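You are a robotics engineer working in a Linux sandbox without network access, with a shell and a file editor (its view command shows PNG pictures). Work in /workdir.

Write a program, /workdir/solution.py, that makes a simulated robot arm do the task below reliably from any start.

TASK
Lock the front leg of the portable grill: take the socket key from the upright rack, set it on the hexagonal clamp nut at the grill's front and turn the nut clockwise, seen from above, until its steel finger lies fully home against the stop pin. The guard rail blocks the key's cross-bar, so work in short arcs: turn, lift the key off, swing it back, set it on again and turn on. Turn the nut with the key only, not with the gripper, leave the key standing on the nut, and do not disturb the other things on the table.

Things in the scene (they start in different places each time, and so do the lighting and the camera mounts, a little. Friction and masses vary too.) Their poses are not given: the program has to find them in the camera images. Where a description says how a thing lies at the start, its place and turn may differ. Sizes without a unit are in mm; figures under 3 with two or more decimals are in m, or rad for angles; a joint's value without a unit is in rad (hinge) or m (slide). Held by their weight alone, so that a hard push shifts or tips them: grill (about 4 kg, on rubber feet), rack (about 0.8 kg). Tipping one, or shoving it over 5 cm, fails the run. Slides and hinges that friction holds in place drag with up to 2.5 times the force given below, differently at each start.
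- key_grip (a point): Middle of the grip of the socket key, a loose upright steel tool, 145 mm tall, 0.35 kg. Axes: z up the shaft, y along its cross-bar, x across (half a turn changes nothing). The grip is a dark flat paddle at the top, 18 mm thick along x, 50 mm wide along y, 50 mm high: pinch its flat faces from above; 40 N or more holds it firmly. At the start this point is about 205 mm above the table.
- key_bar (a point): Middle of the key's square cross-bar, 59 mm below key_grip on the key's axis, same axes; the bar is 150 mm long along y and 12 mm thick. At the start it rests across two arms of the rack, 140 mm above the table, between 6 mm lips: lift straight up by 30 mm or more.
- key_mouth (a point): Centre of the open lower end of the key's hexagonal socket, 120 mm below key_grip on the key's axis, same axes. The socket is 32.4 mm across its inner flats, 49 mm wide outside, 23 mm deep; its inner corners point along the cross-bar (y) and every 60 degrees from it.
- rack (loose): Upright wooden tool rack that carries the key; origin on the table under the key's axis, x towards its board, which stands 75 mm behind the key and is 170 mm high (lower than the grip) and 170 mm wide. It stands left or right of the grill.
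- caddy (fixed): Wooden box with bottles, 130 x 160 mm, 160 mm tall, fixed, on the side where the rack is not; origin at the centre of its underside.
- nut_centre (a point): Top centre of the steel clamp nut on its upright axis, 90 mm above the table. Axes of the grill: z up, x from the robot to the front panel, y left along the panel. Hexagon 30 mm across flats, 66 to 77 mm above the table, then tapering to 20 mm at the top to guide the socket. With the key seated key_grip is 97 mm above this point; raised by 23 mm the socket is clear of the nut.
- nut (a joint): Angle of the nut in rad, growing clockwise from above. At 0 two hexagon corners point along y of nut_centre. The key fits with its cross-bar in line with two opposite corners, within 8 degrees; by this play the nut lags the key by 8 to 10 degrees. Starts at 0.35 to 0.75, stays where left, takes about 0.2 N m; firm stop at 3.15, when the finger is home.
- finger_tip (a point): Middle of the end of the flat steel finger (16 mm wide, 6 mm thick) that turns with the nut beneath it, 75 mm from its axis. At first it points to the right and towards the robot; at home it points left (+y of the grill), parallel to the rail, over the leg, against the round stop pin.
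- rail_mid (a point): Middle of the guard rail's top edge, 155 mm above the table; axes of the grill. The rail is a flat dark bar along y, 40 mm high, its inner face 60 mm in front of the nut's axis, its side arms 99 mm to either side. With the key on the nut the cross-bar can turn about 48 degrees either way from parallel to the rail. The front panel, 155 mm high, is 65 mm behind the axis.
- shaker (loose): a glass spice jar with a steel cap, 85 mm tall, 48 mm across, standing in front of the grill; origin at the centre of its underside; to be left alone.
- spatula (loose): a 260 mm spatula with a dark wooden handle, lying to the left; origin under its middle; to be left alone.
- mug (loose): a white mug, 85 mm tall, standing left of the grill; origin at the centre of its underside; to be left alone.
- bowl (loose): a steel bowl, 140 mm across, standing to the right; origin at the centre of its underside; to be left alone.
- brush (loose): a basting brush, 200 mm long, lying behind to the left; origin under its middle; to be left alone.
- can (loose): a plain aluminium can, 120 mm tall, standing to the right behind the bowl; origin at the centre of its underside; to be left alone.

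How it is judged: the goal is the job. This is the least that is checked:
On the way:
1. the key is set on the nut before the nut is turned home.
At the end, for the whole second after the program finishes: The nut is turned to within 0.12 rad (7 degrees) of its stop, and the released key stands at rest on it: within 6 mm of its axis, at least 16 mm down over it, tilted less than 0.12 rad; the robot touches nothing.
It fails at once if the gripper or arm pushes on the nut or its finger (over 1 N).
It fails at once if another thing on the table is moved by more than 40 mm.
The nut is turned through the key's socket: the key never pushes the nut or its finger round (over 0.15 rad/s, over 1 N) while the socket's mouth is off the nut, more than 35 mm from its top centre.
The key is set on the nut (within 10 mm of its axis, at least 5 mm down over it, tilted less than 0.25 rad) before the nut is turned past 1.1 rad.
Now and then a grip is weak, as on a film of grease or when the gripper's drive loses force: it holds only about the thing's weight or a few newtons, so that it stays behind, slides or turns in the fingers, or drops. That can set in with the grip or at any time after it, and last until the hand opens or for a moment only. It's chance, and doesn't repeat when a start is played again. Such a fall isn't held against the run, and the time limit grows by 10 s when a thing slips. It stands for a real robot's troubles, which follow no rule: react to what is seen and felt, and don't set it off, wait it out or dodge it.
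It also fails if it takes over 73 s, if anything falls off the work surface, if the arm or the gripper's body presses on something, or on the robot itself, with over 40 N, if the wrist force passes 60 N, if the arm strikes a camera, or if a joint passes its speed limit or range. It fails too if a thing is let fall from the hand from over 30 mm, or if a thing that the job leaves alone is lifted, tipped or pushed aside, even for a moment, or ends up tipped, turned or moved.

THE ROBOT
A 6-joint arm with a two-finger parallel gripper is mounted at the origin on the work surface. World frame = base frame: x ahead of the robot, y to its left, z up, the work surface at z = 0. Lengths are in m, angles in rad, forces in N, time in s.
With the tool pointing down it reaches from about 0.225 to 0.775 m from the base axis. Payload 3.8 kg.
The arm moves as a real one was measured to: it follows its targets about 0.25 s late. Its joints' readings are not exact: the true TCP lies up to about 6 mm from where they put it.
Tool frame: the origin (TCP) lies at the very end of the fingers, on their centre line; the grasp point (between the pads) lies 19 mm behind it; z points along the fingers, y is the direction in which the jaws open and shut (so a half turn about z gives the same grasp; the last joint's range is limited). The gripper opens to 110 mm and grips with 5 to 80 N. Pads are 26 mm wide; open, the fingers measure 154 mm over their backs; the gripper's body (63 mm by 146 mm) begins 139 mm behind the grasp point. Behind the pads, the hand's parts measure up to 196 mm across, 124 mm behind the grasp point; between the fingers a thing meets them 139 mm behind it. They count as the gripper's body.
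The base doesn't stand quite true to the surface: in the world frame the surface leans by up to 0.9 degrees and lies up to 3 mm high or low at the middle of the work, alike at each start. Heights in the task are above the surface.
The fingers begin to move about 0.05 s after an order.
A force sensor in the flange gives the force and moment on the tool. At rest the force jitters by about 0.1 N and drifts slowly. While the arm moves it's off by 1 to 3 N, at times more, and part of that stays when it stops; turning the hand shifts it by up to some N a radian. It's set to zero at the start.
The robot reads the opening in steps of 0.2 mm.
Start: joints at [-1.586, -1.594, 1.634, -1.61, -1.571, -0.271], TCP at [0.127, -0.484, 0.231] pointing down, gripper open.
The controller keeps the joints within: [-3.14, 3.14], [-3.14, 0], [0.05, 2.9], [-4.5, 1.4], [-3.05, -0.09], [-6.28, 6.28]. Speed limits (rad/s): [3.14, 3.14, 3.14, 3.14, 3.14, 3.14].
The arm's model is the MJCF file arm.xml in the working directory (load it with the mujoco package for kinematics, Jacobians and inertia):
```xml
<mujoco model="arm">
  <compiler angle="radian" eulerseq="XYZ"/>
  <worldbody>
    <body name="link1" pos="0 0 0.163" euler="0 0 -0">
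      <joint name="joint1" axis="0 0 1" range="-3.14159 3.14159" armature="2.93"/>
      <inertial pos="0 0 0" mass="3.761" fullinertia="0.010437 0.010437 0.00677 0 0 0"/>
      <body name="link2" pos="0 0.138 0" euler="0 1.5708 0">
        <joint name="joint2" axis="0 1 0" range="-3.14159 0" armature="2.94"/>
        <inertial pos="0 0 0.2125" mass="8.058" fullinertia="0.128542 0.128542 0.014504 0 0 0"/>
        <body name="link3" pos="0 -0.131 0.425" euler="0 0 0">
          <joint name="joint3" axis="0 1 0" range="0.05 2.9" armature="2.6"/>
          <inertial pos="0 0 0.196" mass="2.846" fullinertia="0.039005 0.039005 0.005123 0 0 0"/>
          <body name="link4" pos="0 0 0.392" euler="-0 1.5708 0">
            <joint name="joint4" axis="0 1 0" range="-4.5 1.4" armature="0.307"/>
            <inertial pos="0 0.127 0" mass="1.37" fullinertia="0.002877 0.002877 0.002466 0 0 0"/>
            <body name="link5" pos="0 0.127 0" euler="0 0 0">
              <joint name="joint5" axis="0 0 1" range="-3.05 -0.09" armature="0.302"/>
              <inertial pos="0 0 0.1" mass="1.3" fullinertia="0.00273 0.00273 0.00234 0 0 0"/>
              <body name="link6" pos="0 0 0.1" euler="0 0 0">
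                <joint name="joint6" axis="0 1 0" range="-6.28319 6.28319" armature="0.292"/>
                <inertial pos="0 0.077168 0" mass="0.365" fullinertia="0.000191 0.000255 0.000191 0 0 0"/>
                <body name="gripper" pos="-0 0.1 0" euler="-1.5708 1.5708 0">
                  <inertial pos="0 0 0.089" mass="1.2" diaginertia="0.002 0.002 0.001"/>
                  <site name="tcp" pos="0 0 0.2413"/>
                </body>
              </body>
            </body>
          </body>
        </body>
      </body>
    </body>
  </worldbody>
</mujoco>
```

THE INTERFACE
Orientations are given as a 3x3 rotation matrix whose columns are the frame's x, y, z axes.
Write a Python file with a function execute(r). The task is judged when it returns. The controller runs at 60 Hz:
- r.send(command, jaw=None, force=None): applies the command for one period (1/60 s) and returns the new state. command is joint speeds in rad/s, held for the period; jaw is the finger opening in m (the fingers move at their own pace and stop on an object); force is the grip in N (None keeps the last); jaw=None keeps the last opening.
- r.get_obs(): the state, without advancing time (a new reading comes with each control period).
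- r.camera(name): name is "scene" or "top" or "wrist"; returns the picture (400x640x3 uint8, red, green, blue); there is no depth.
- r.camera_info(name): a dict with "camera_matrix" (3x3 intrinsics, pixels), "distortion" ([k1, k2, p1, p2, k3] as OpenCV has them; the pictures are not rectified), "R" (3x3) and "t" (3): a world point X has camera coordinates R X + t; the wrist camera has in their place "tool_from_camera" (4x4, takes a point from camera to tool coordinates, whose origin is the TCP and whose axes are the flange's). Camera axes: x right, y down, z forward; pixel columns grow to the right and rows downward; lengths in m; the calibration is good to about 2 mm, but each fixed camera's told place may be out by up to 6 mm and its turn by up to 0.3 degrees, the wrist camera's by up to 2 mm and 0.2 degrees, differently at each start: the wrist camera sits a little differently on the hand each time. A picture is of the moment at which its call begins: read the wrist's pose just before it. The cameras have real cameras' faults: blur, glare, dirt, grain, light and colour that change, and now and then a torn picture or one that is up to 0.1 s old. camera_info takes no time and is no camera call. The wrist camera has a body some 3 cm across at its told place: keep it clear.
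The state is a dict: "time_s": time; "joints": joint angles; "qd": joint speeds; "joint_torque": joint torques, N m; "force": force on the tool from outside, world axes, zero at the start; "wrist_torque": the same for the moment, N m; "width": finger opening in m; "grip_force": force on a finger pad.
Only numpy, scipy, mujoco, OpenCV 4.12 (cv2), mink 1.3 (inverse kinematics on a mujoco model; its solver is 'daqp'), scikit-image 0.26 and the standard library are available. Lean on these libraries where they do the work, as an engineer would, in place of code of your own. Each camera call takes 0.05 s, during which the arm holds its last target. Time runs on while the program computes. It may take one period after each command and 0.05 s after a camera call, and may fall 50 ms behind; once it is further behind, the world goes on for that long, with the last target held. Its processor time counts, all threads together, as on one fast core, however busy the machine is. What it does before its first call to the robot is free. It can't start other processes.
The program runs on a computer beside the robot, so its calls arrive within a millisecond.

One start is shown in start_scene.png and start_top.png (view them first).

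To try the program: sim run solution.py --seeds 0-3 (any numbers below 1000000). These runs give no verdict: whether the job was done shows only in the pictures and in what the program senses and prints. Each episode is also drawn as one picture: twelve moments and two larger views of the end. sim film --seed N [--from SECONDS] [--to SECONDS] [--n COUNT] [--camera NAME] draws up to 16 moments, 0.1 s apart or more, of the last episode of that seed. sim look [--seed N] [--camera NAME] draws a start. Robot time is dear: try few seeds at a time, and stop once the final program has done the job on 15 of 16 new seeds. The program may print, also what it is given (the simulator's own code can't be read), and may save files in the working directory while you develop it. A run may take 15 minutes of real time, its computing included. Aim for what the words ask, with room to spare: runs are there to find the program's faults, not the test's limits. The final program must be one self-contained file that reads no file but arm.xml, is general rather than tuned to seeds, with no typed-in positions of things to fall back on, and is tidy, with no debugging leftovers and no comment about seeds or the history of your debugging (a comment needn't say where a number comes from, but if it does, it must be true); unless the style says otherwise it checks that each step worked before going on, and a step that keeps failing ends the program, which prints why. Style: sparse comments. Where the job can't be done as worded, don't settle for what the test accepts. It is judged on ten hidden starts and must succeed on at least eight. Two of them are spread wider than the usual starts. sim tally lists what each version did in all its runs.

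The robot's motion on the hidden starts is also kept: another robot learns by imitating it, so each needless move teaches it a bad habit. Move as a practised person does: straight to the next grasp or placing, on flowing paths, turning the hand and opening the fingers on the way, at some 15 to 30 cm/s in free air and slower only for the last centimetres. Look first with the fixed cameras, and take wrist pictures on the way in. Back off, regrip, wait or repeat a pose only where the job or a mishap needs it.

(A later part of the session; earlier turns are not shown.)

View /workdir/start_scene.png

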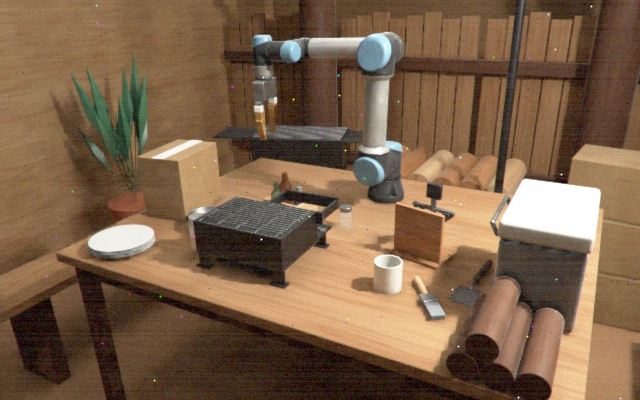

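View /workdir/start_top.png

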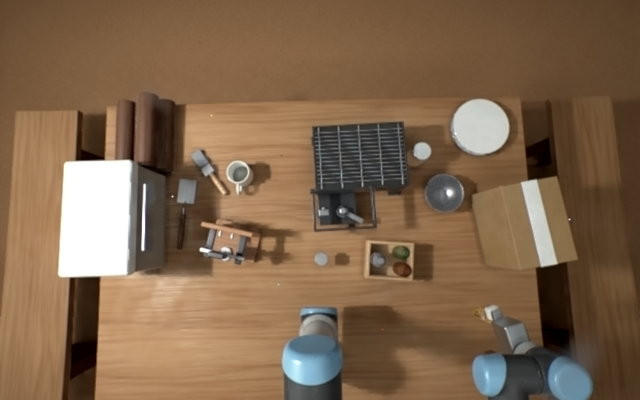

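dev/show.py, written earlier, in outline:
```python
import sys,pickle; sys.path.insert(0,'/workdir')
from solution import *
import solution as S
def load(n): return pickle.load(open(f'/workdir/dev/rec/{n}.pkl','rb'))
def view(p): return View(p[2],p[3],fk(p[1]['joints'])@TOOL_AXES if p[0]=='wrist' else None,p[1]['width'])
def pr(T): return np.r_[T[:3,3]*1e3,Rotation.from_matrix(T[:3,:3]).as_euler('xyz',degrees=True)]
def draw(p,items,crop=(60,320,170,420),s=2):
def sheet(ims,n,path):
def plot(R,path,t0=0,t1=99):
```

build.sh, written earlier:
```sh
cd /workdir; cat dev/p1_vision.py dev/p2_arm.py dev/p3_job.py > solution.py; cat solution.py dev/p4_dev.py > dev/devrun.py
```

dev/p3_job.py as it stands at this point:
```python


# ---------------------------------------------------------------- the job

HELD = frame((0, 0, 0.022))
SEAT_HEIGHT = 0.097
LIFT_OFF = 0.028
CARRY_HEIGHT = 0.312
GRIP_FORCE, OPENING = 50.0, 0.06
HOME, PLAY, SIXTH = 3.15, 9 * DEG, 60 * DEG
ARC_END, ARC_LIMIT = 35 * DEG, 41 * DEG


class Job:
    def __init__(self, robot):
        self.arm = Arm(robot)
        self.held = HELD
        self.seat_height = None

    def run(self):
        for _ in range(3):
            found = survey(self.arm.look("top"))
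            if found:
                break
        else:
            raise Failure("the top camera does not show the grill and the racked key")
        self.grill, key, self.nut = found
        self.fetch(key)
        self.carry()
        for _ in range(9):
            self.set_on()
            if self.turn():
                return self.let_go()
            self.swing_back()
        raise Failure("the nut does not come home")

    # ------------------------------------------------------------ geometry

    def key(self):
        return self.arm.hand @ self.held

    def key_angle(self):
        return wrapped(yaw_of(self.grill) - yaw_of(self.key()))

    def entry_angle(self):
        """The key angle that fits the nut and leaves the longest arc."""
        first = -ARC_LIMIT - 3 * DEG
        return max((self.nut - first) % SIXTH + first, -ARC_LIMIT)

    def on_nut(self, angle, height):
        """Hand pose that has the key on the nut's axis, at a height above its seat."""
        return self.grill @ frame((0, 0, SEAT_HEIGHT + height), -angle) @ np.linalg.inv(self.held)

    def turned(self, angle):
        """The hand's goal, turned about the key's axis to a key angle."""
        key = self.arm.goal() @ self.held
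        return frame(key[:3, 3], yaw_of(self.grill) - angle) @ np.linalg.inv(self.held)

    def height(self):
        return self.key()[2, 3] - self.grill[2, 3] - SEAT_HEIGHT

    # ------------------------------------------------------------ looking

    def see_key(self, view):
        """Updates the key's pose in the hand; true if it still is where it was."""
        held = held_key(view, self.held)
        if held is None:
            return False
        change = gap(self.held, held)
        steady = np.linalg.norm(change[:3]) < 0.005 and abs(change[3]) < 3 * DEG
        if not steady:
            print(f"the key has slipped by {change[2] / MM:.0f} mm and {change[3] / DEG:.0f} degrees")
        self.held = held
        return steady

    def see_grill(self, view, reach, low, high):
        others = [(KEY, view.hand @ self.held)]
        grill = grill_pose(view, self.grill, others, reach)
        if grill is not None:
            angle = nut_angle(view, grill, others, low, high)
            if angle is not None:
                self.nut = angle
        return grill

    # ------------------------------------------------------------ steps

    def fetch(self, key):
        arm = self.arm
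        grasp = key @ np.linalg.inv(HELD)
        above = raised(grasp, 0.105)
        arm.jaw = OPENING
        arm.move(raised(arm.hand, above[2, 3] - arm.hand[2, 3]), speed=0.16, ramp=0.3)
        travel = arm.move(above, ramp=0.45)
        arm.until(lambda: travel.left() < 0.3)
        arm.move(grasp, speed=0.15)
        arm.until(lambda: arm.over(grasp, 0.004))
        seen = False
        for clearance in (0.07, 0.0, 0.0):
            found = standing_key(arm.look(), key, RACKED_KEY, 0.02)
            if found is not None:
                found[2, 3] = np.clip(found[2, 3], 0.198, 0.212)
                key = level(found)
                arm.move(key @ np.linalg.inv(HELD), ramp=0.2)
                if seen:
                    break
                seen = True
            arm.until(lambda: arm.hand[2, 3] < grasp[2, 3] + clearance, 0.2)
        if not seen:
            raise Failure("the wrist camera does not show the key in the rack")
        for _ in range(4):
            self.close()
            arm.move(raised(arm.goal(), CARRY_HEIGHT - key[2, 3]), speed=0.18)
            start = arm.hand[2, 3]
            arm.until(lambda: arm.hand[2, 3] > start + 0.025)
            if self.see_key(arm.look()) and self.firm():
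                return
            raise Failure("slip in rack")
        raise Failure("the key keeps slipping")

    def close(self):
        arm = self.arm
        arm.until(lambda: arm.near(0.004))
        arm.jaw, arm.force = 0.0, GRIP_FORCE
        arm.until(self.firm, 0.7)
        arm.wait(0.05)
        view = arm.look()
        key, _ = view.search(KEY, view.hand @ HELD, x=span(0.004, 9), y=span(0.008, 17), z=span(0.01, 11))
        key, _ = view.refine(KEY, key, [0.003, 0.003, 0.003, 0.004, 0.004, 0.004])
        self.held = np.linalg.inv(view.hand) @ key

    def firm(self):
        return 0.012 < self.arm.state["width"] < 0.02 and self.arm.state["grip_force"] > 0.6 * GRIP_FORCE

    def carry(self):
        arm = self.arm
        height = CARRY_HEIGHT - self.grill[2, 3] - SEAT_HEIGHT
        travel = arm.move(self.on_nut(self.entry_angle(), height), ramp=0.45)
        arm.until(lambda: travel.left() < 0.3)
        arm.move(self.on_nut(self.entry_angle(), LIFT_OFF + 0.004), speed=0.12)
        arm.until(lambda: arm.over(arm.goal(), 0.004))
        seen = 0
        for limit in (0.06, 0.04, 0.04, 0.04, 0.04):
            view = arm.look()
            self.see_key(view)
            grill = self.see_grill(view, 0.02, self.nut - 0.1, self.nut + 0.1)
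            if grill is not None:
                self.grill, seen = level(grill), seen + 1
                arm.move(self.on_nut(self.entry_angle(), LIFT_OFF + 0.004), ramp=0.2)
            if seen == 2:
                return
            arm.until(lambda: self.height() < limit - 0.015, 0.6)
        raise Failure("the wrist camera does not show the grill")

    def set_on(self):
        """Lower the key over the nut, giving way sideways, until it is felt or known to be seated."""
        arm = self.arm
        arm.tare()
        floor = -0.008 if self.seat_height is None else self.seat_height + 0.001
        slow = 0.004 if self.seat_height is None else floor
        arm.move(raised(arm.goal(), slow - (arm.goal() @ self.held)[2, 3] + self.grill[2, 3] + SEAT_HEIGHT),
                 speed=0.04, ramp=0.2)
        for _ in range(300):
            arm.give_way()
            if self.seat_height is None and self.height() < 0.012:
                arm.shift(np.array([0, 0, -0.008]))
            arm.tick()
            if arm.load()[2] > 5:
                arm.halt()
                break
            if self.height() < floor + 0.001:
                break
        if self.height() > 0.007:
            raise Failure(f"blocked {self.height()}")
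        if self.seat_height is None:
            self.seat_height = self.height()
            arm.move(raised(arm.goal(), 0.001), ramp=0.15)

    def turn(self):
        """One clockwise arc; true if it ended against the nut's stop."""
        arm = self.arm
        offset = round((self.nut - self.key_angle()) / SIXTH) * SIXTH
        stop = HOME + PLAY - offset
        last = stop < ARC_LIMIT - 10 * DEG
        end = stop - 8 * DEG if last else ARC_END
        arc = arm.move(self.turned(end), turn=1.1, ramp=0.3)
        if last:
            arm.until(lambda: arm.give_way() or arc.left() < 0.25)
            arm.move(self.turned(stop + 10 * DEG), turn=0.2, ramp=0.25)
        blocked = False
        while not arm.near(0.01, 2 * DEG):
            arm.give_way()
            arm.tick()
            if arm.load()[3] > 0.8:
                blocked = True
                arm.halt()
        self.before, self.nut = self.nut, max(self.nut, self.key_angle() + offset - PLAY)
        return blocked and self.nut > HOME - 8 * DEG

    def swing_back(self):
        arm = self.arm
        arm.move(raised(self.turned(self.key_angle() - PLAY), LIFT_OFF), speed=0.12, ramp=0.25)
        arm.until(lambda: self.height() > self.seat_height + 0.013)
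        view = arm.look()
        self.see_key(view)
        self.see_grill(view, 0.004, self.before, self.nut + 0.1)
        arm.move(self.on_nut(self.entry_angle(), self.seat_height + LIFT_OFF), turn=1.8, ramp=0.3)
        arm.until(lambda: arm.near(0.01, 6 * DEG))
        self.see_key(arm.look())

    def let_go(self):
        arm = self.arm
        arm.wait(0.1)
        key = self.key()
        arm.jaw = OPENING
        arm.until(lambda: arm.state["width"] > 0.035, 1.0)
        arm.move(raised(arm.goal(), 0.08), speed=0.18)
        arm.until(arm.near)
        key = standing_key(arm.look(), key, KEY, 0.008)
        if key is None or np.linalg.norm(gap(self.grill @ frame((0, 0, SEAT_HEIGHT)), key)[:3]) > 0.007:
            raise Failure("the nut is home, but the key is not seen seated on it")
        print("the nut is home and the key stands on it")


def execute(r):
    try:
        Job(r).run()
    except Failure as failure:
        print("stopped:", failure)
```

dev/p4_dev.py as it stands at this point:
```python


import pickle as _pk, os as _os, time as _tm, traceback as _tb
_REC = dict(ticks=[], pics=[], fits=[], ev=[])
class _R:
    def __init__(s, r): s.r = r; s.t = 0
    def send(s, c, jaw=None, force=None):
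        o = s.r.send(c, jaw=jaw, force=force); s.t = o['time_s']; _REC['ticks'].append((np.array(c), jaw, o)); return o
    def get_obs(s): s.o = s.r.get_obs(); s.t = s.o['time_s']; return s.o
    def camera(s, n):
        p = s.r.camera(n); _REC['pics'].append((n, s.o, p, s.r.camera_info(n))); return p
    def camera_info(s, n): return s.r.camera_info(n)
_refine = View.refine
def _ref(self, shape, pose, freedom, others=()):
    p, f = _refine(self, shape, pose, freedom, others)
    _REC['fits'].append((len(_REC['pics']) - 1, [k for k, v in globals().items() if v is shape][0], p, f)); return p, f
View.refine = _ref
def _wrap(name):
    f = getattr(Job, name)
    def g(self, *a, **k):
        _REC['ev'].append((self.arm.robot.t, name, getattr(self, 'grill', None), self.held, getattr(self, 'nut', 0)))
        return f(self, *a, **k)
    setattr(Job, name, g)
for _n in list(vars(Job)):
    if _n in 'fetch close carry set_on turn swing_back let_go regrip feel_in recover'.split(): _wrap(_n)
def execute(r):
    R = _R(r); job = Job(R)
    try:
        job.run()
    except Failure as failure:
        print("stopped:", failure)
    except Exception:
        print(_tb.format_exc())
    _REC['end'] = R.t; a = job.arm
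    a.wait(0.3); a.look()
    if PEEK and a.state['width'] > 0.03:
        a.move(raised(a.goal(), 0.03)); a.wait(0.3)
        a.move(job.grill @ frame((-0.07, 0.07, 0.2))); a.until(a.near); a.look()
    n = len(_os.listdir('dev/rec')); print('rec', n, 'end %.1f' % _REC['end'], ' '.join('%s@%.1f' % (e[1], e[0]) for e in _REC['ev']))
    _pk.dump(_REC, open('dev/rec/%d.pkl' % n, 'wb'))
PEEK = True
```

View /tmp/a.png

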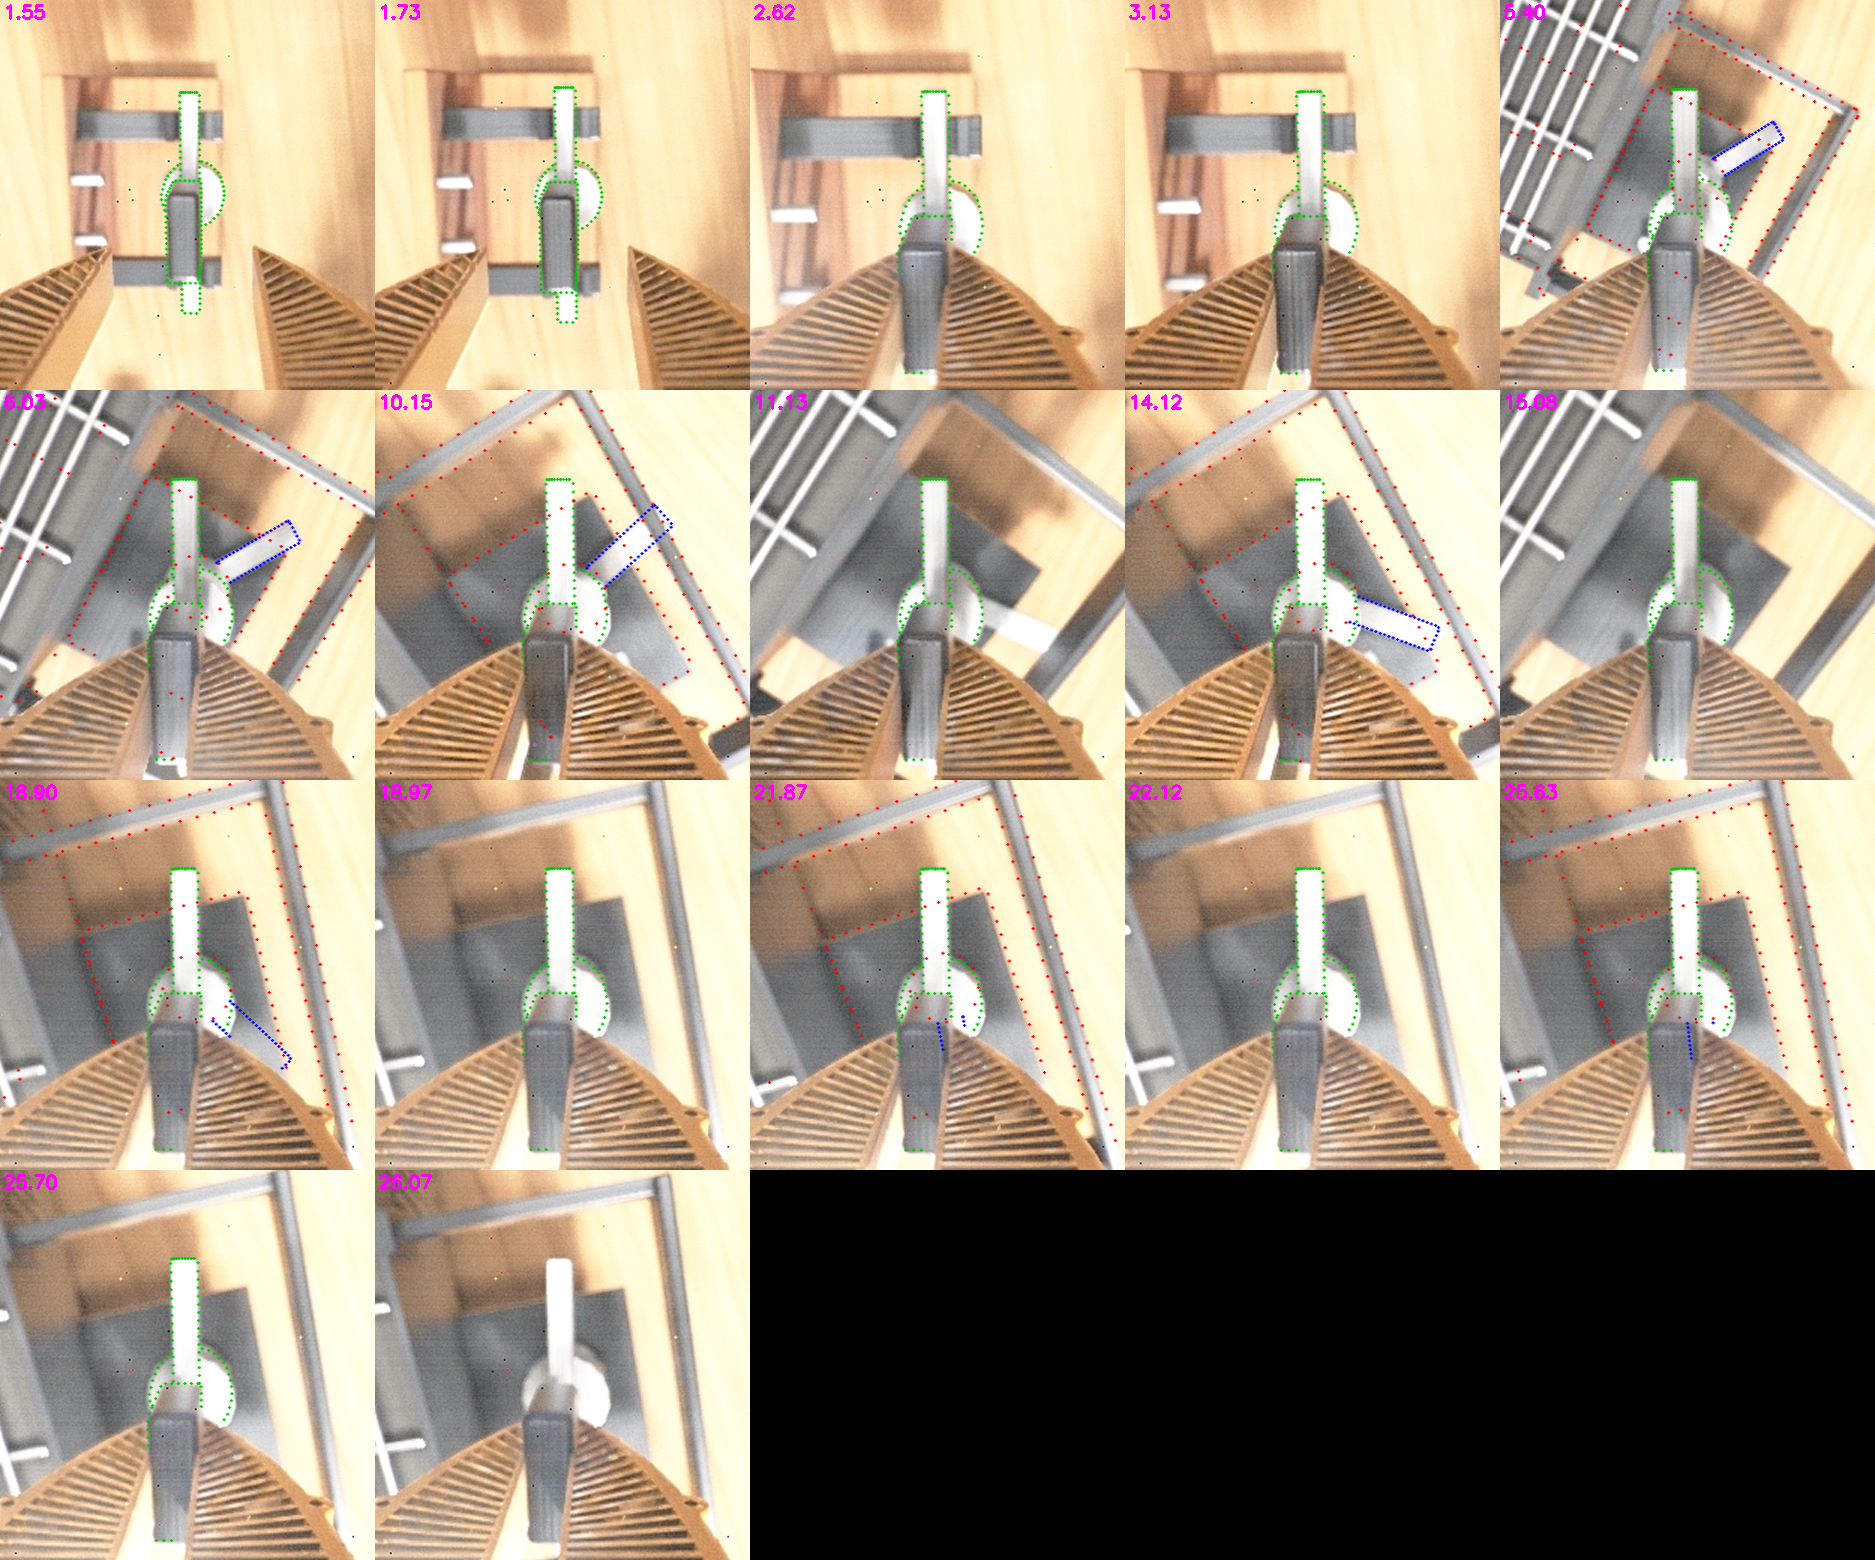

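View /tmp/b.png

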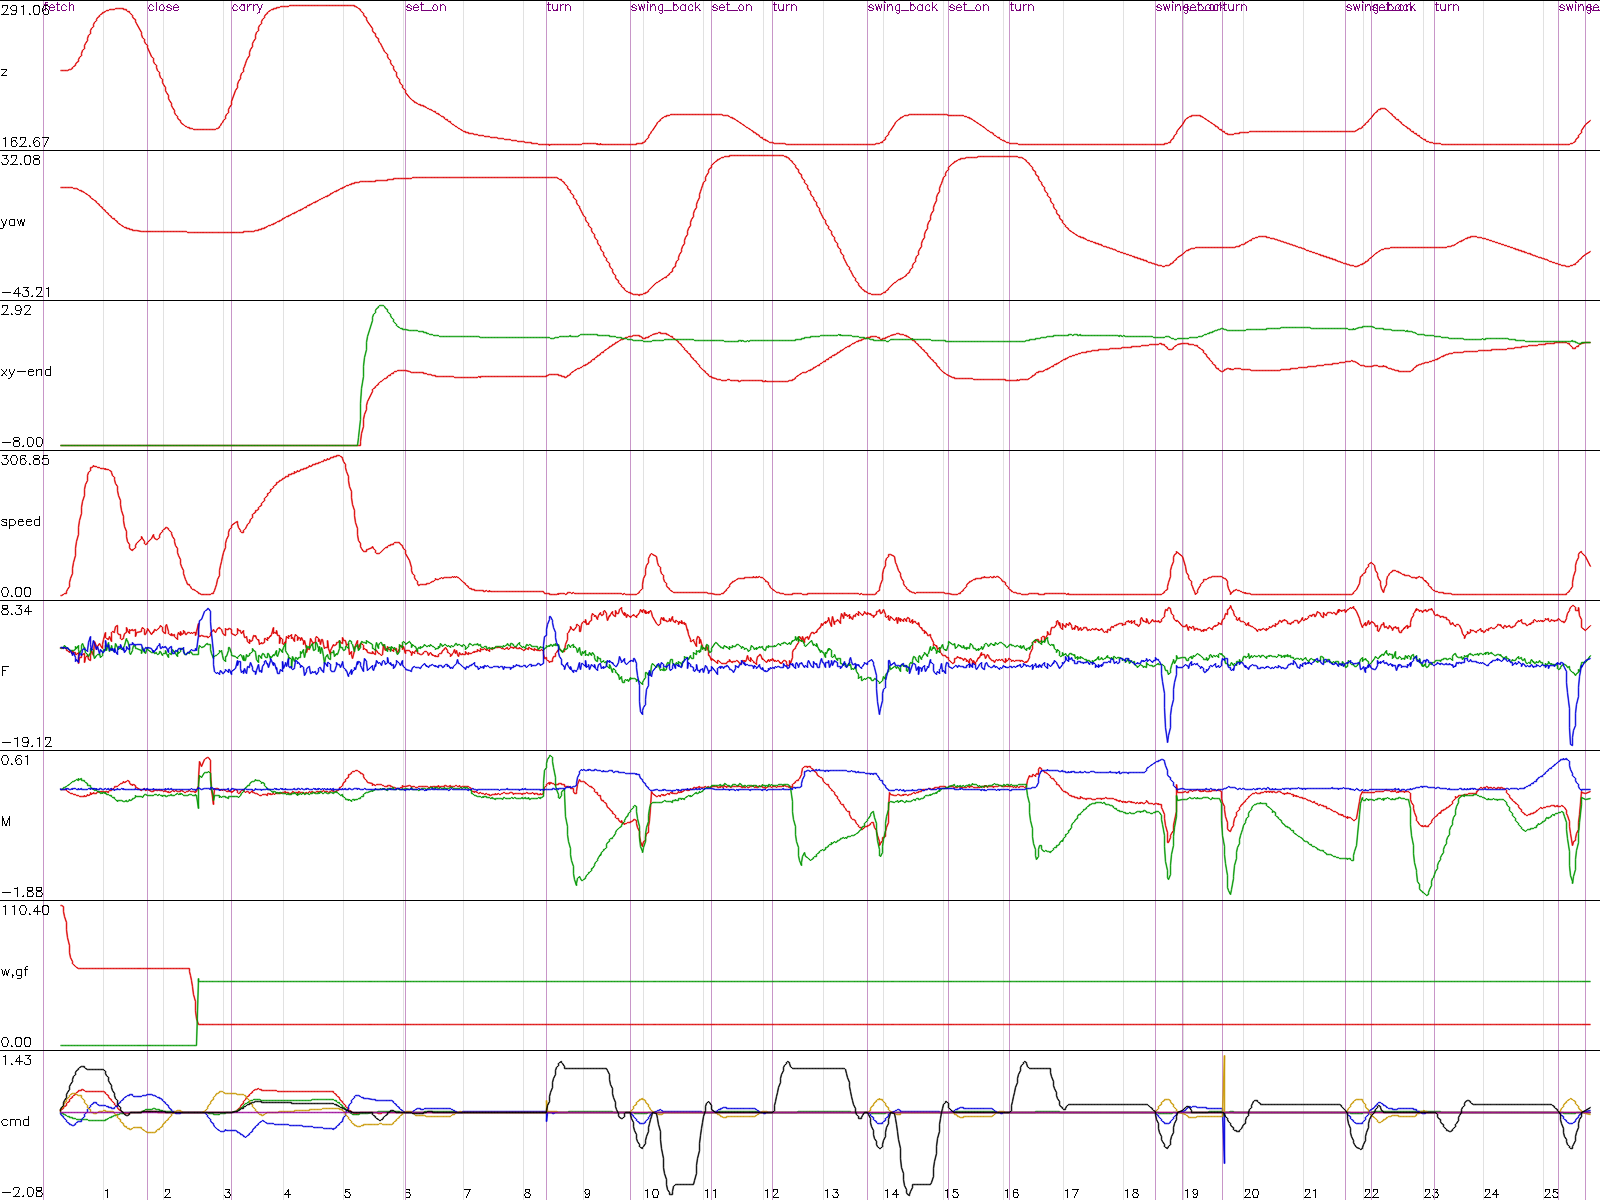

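```bash
cd /workdir; cat > /tmp/t.py <<'E'
import sys; sys.path.insert(0,'/workdir/dev')
from show import *
R=load(0)
for a,b in((12.2,12.7),(17.9,19)):
  print([(round(float(-9.6-np.degrees(yaw_of(fk(k[2]['joints'])@TOOL_AXES))),1),round(float(k[2]['wrist_torque'][2]),2)) for k in R['ticks'] if a<k[2]['time_s']<b][::2])
sheet([draw(R['pics'][i],[(f[1],f[2]) for f in R['fits'] if f[0]==i],(0,330,0,440),2) for i in (5,6)],2,'/tmp/a.png')
E
python /tmp/t.py
```

View /tmp/a.png

```text
[(-41.7, -0.01), (-41.7, -0.02), (-41.6, -0.01), (-41.4, 0.0), (-41.1, 0.0), (-40.6, -0.01), (-39.8, -0.01), (-38.8, 0.01), (-37.5, 0.01), (-36.1, 0.02), (-34.5, 0.02), (-32.8, 0.03), (-30.9, 0.04), (-29.1, 0.17), (-27.1, 0.32)]
[(10.1, 0.31), (10.5, 0.28), (10.9, 0.3), (11.3, 0.29), (11.7, 0.29), (12.1, 0.29), (12.4, 0.3), (12.8, 0.29), (13.2, 0.29), (13.6, 0.3), (14.0, 0.3), (14.3, 0.29), (14.7, 0.29), (15.1, 0.3), (15.5, 0.35), (15.9, 0.38), (16.2, 0.42), (16.6, 0.45), (17.0, 0.48), (17.3, 0.49), (17.6, 0.51), (17.9, 0.54), (18.0, 0.53), (18.0, 0.48), (17.9, 0.34), (17.5, 0.23), (16.9, 0.18), (16.1, 0.12), (15.2, 0.04), (14.1, -0.01), (11.6, 0.01)]
```

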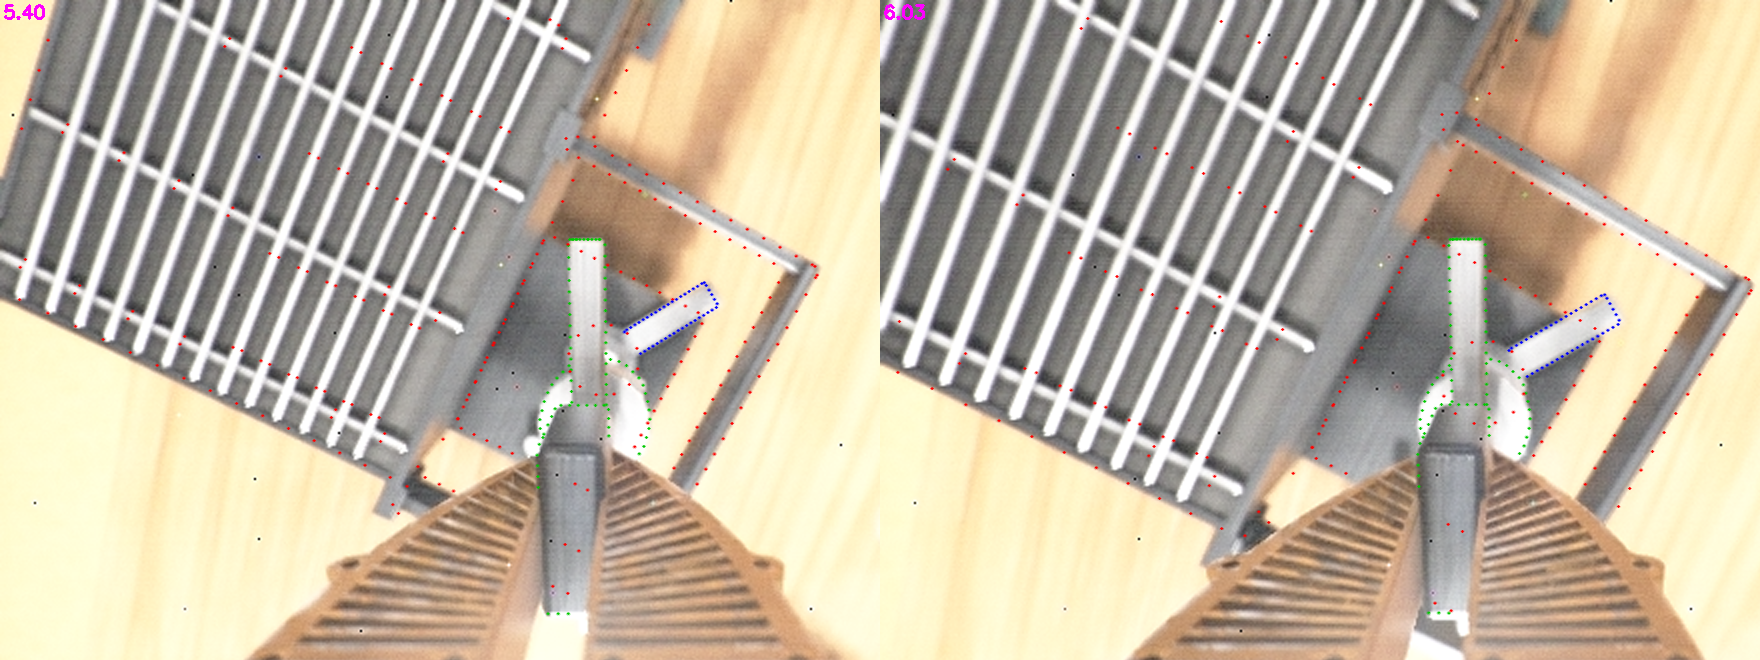

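```bash
cd /workdir; cat > dev/p3_job.py <<'E'


# ---------------------------------------------------------------- the job

HELD = frame((0, 0, 0.022))
SEAT_HEIGHT = 0.097
LIFT_OFF = 0.028
CARRY_HEIGHT = 0.312
GRIP_FORCE, OPENING = 50.0, 0.06
HOME, SIXTH = 3.15, 60 * DEG
PLAY, GRIP_STIFFNESS = 10 * DEG, 4.0
ARC_LIMIT = 41 * DEG


class Job:
    def __init__(self, robot):
        self.arm = Arm(robot)
        self.held, self.slipped = HELD, False
        self.seat_height = None
        self.drag = 0.3

    def run(self):
        for _ in range(3):
            found = survey(self.arm.look("top"))
            if found:
                break
        else:
            raise Failure("the top camera does not show the grill and the racked key")
        self.grill, key, self.nut = found
        self.fetch(key)
        self.carry()
        for _ in range(10):
            self.set_on()
            if self.slipped:
                self.regrip()
            if self.turn():
                return self.let_go()
            if not self.slipped:
                self.swing_back()
        raise Failure("the nut does not come home")

    # ------------------------------------------------------------ geometry

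    def key(self):
        return self.arm.hand @ self.held

    def key_angle(self):
        return wrapped(yaw_of(self.grill) - yaw_of(self.key()))

    def entry_angle(self):
        """The key angle that fits the nut and leaves the longest arc."""
        first = -ARC_LIMIT - 4 * DEG
        return max((self.nut - first) % SIXTH + first, -ARC_LIMIT)

    def on_nut(self, angle, height):
        """Hand pose that has the key on the nut's axis, at a height above its seat."""
        return self.grill @ frame((0, 0, SEAT_HEIGHT + height), -angle) @ np.linalg.inv(self.held)

    def turned(self, angle):
        """The hand's goal, turned about the key's axis to a key angle."""
        key = self.arm.goal() @ self.held
        return frame(key[:3, 3], yaw_of(self.grill) - angle) @ np.linalg.inv(self.held)

    def height(self, hand=None):
        key = self.key() if hand is None else hand @ self.held
        return key[2, 3] - self.grill[2, 3] - SEAT_HEIGHT

    # ------------------------------------------------------------ sensing

    def firm(self):
        return 0.012 < self.arm.state["width"] < 0.021 and self.arm.state["grip_force"] > 0.6 * GRIP_FORCE

    def see_key(self, view):
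        held = held_key(view, self.held)
        if held is not None:
            change = gap(self.held, held)
            if np.linalg.norm(change[:3]) > 0.005 or abs(change[3]) > 3 * DEG:
                print(f"the key has slipped by {-change[2] / MM:.0f} mm and {change[3] / DEG:.0f} degrees")
                self.slipped = True
            self.held = held
        self.slipped |= not self.firm()

    def see_grill(self, view, key, reach, back, ahead):
        """The grill's pose in a wrist picture, or None; updates the nut's angle if its finger shows."""
        grill = grill_pose(view, self.grill, [(KEY, key)], reach)
        if grill is not None:
            angle = nut_angle(view, grill, [(KEY, key)], self.nut - back, self.nut + ahead)
            if angle is not None:
                self.nut = angle
        return grill

    # ------------------------------------------------------------ steps

    def fetch(self, key):
        arm = self.arm
        grasp = key @ np.linalg.inv(HELD)
        above = raised(grasp, 0.105)
        arm.jaw = OPENING
        arm.move(raised(arm.hand, above[2, 3] - arm.hand[2, 3]), speed=0.16, ramp=0.3)
        travel = arm.move(above, ramp=0.45)
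        arm.until(lambda: travel.left() < 0.3)
        arm.move(grasp, speed=0.15)
        arm.until(lambda: arm.over(grasp, 0.004))
        for _ in range(4):
            key = self.grasp(key, RACKED_KEY, 0.02)
            start = arm.hand[2, 3]
            arm.move(raised(arm.goal(), CARRY_HEIGHT - key[2, 3]), speed=0.18)
            arm.until(lambda: arm.hand[2, 3] > start + 0.025 or not self.firm())
            self.see_key(arm.look())
            if not self.slipped:
                return
            print("the grip is weak: taking the key again")
            arm.halt()
            if arm.state["width"] > 0.012 and self.key()[2, 3] > key[2, 3] + 0.005:
                arm.tare()
                arm.move(raised(key, 0.001) @ np.linalg.inv(self.held), speed=0.05, ramp=0.2)
                arm.until(lambda: arm.near(0.002) or arm.load()[2] > 6)
                arm.halt()
            self.release()
        raise Failure("the key keeps slipping out of the grip")

    def release(self):
        arm = self.arm
        arm.jaw = OPENING
        arm.until(lambda: arm.state["width"] > 0.04, 1.0)

    def grasp(self, key, shape, reach):
        """Close on the upright key, correcting the hand's path by wrist pictures; returns the key's pose."""
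        arm, seen, height = self.arm, 0, key[2, 3]
        for _ in range(5):
            found = standing_key(arm.look(), key, shape, reach)
            if found is not None:
                found[2, 3] = np.clip(found[2, 3], height - 0.007, height + 0.007)
                key, seen = level(found), seen + 1
                arm.move(key @ np.linalg.inv(HELD), speed=0.15, ramp=0.2)
            if seen == 2:
                break
            arm.wait(0.2)
        if not seen:
            raise Failure("the wrist camera does not show the key where it should stand")
        arm.until(lambda: arm.near(0.003))
        arm.jaw, arm.force = 0.0, GRIP_FORCE
        arm.until(self.firm, 0.6)
        arm.wait(0.05)
        view = arm.look()
        key, _ = view.search(KEY, view.hand @ HELD, x=span(0.004, 9), y=span(0.006, 13), z=span(0.01, 11))
        key, _ = view.refine(KEY, key, [0.003, 0.003, 0.003, 0.004, 0.004, 0.004])
        self.held, self.slipped = np.linalg.inv(view.hand) @ key, not self.firm()
        return level(key)

    def carry(self):
        arm = self.arm
        travel = arm.move(self.on_nut(self.entry_angle(), CARRY_HEIGHT - self.grill[2, 3] - SEAT_HEIGHT), ramp=0.45)
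        self.holding_until(lambda: travel.left() < 0.3)
        arm.move(self.on_nut(self.entry_angle(), LIFT_OFF + 0.004), speed=0.12)
        self.holding_until(lambda: arm.over(arm.goal(), 0.004))
        seen = 0
        for _ in range(6):
            view = arm.look()
            self.see_key(view)
            grill = self.see_grill(view, view.hand @ self.held, 0.02, 0.1, 0.1)
            if grill is not None:
                self.grill, seen = level(grill), seen + 1
            arm.move(self.on_nut(self.entry_angle(), LIFT_OFF + 0.004), speed=0.12, ramp=0.25)
            if seen == 2:
                return
            self.holding_until(lambda: self.height() < 0.045)
        raise Failure("the wrist camera does not show the grill")

    def holding_until(self, done):
        self.arm.until(lambda: done() or self.arm.state["width"] < 0.008)
        if self.arm.state["width"] < 0.008:
            raise Failure("the key has dropped")

    def set_on(self):
        """Lower the key over the nut, giving way sideways, until it is felt or known to be seated."""
        arm = self.arm
        known = self.seat_height is not None and not self.slipped
        if not known and self.slipped and self.height() < (self.seat_height or 0) + 0.004:
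            return
        arm.tare()
        target = self.seat_height + 0.001 if known else 0.003
        fall = arm.move(raised(arm.goal(), target - self.height(arm.goal())), speed=0.045, ramp=0.2)
        while self.height() > (target + 0.0015 if known else -0.01):
            arm.give_way()
            if not known and fall.left() < 0.2:
                arm.shift(np.array([0, 0, -0.012]))
            arm.tick()
            if arm.load()[2] > 5:
                arm.halt()
                break
        if self.height() > (self.seat_height or 0) + 0.007:
            self.feel_in()
        if not known:
            self.seat_height = self.height()
            arm.move(raised(arm.goal(), 0.001), ramp=0.15)

    def feel_in(self):
        """The socket rests on the hexagon's corners: press lightly and turn until it sinks."""
        arm = self.arm
        print("the key does not go on at once: feeling for the hexagon")
        spin = -0.35 if self.key_angle() < 0 else 0.35
        for _ in range(300):
            push = arm.load()[2]
            high = self.height() > (self.seat_height or 0) + 0.007
            if not high and (push > 3 or self.height() < -0.01):
                return arm.halt()
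            if abs(self.key_angle()) > ARC_LIMIT - 5 * DEG:
                spin = np.copysign(spin, self.key_angle())
            arm.give_way()
            arm.shift(np.array([0, 0, np.clip(0.002 * (push - 5), -0.012, 0.02)]), spin if high else 0.0)
            arm.tick()
        raise Failure("the key does not go onto the nut")

    def regrip(self):
        """Let the key stand on the nut and take it afresh."""
        print("the grip is weak: taking the key again")
        for _ in range(3):
            self.release()
            standing = self.grill @ frame((0, 0, SEAT_HEIGHT + (self.seat_height or 0)), -self.key_angle())
            key = self.grasp(standing, KEY, 0.008)
            if not self.slipped:
                self.seat_height = self.height()
                self.see_grill(self.arm.look(), key, 0.004, 1.1, 0.2)
                return
        raise Failure("the key keeps slipping out of the grip")

    def turn(self):
        """One clockwise arc; true if it ended against the nut's stop."""
        arm = self.arm
        start = self.key_angle()
        offset = round((self.nut - start) / SIXTH) * SIXTH
        stop = HOME + PLAY + self.drag / GRIP_STIFFNESS - offset
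        last = stop < ARC_LIMIT - 10 * DEG
        arc = arm.move(self.turned(max(stop - 9 * DEG, start) if last else ARC_LIMIT), turn=1.1, ramp=0.3)
        moments, creeping, blocked = [], False, False
        while self.firm() and not blocked and not (arm.near(0.01, 2 * DEG) and creeping == last):
            if last and not creeping and arc.left() < 0.25:
                arm.move(self.turned(min(stop + 18 * DEG, ARC_LIMIT)), turn=0.25, ramp=0.25)
                creeping = True
            arm.give_way()
            arm.tick()
            moment = arm.load()[3]
            if self.key_angle() > start + 20 * DEG:
                moments.append(moment)
            if len(moments) > 8:
                self.drag = np.percentile(moments, 30)
            blocked = moment > self.drag + (0.25 if last else 0.6)
        self.slipped = not self.firm()
        if blocked or self.slipped:
            arm.halt()
        self.nut = max(self.nut, self.key_angle() + offset - PLAY - self.drag / GRIP_STIFFNESS)
        return blocked and self.nut > HOME - 8 * DEG

    def swing_back(self):
        """Ease off, lift the key clear of the nut and swing it back; stops if the key stays behind."""
        arm = self.arm
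        arm.move(self.turned(self.key_angle() - PLAY - self.drag / GRIP_STIFFNESS), ramp=0.22)
        arm.wait(0.1)
        arm.move(raised(arm.goal(), LIFT_OFF), speed=0.12, ramp=0.22)
        arm.until(lambda: self.height() > self.seat_height + 0.011)
        view = arm.look()
        self.see_key(view)
        self.see_grill(view, view.hand @ self.held, 0.004, 1.2, 0.1)
        if not self.slipped:
            arm.move(self.on_nut(self.entry_angle(), self.seat_height + LIFT_OFF), turn=1.8, ramp=0.3)
            arm.until(lambda: arm.near(0.01, 8 * DEG) or arm.load()[3] < -0.12)
            if arm.load()[3] < -0.12:
                self.slipped = True
                arm.halt()
            self.see_key(arm.look())
        if self.slipped:
            arm.until(arm.near)
            self.see_key(arm.look())

    def let_go(self):
        arm = self.arm
        key = self.key()
        self.release()
        arm.move(raised(arm.goal(), 0.08), speed=0.18)
        arm.until(lambda: arm.near(0.003))
        for _ in range(3):
            found = standing_key(arm.look(), key, KEY, 0.008)
            if found is not None and np.hypot(*(found - self.grill)[:2, 3]) < 0.006:
                return print("the nut is home and the key stands on it")
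        raise Failure("the nut is home, but the key is not seen seated on it")


def execute(r):
    try:
        Job(r).run()
    except Failure as failure:
        print("stopped:", failure)
E
sed -i 's/fetch close carry/fetch grasp carry/' dev/p4_dev.py
sh dev/build.sh; sim run dev/devrun.py --seeds 1-4
```

```text
seed 1: ran (22.72 s, 0.19 s of it while the program computed)
  peaks (forces smoothed over 0.04 s; joint_speed as a share of its limit): {'wrist_N': 8.89, 'joint_speed': 0.56}
  printed:
    stopped: the nut is home, but the key is not seen seated on it
    rec 3 end 19.7 fetch@0.0 grasp@2.7 carry@4.3 set_on@7.1 turn@9.1 swing_back@10.6 set_on@12.0 turn@12.9 swing_back@14.5 set_on@15.8 turn@16.8 let_go@18.5
seed 2: ran (22.42 s, 0.22 s of it while the program computed)
  peaks (forces smoothed over 0.04 s; joint_speed as a share of its limit): {'wrist_N': 9.77, 'joint_speed': 0.56}
  printed:
    the grip is weak: taking the key again
    the nut is home and the key stands on it
    rec 4 end 19.4 fetch@0.0 grasp@1.9 grasp@3.4 carry@4.7 set_on@7.3 turn@8.8 swing_back@10.2 set_on@11.6 turn@12.5 swing_back@14.1 set_on@15.4 turn@16.4 let_go@18.3
seed 3: ran (20.44 s, 0.21 s of it while the program computed)
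  peaks (forces smoothed over 0.04 s; joint_speed as a share of its limit): {'wrist_N': 12.24, 'joint_speed': 0.56}
  printed:
    the nut is home and the key stands on it
    rec 1 end 17.4 fetch@0.0 grasp@1.6 carry@3.3 set_on@5.9 turn@6.9 swing_back@8.4 set_on@9.7 turn@10.7 swing_back@12.3 set_on@13.6 turn@14.5 let_go@16.4
seed 4: ran (21.37 s, 0.19 s of it while the program computed)
  peaks (forces smoothed over 0.04 s; joint_speed as a share of its limit): {'wrist_N': 9.09, 'joint_speed': 0.56}
  printed:
    stopped: the nut is home, but the key is not seen seated on it
    rec 2 end 18.4 fetch@0.0 grasp@1.9 carry@3.5 set_on@6.0 turn@7.9 swing_back@9.3 set_on@10.6 turn@11.6 swing_back@13.1 set_on@14.4 turn@15.4 let_go@17.2
seed 1 drawn, picture: /workdir/pics/film_7_1.png
seed 2 drawn, picture: /workdir/pics/film_7_2.png
seed 3 drawn, picture: /workdir/pics/film_7_3.png
seed 4 drawn, picture: /workdir/pics/film_7_4.png
4 run
```

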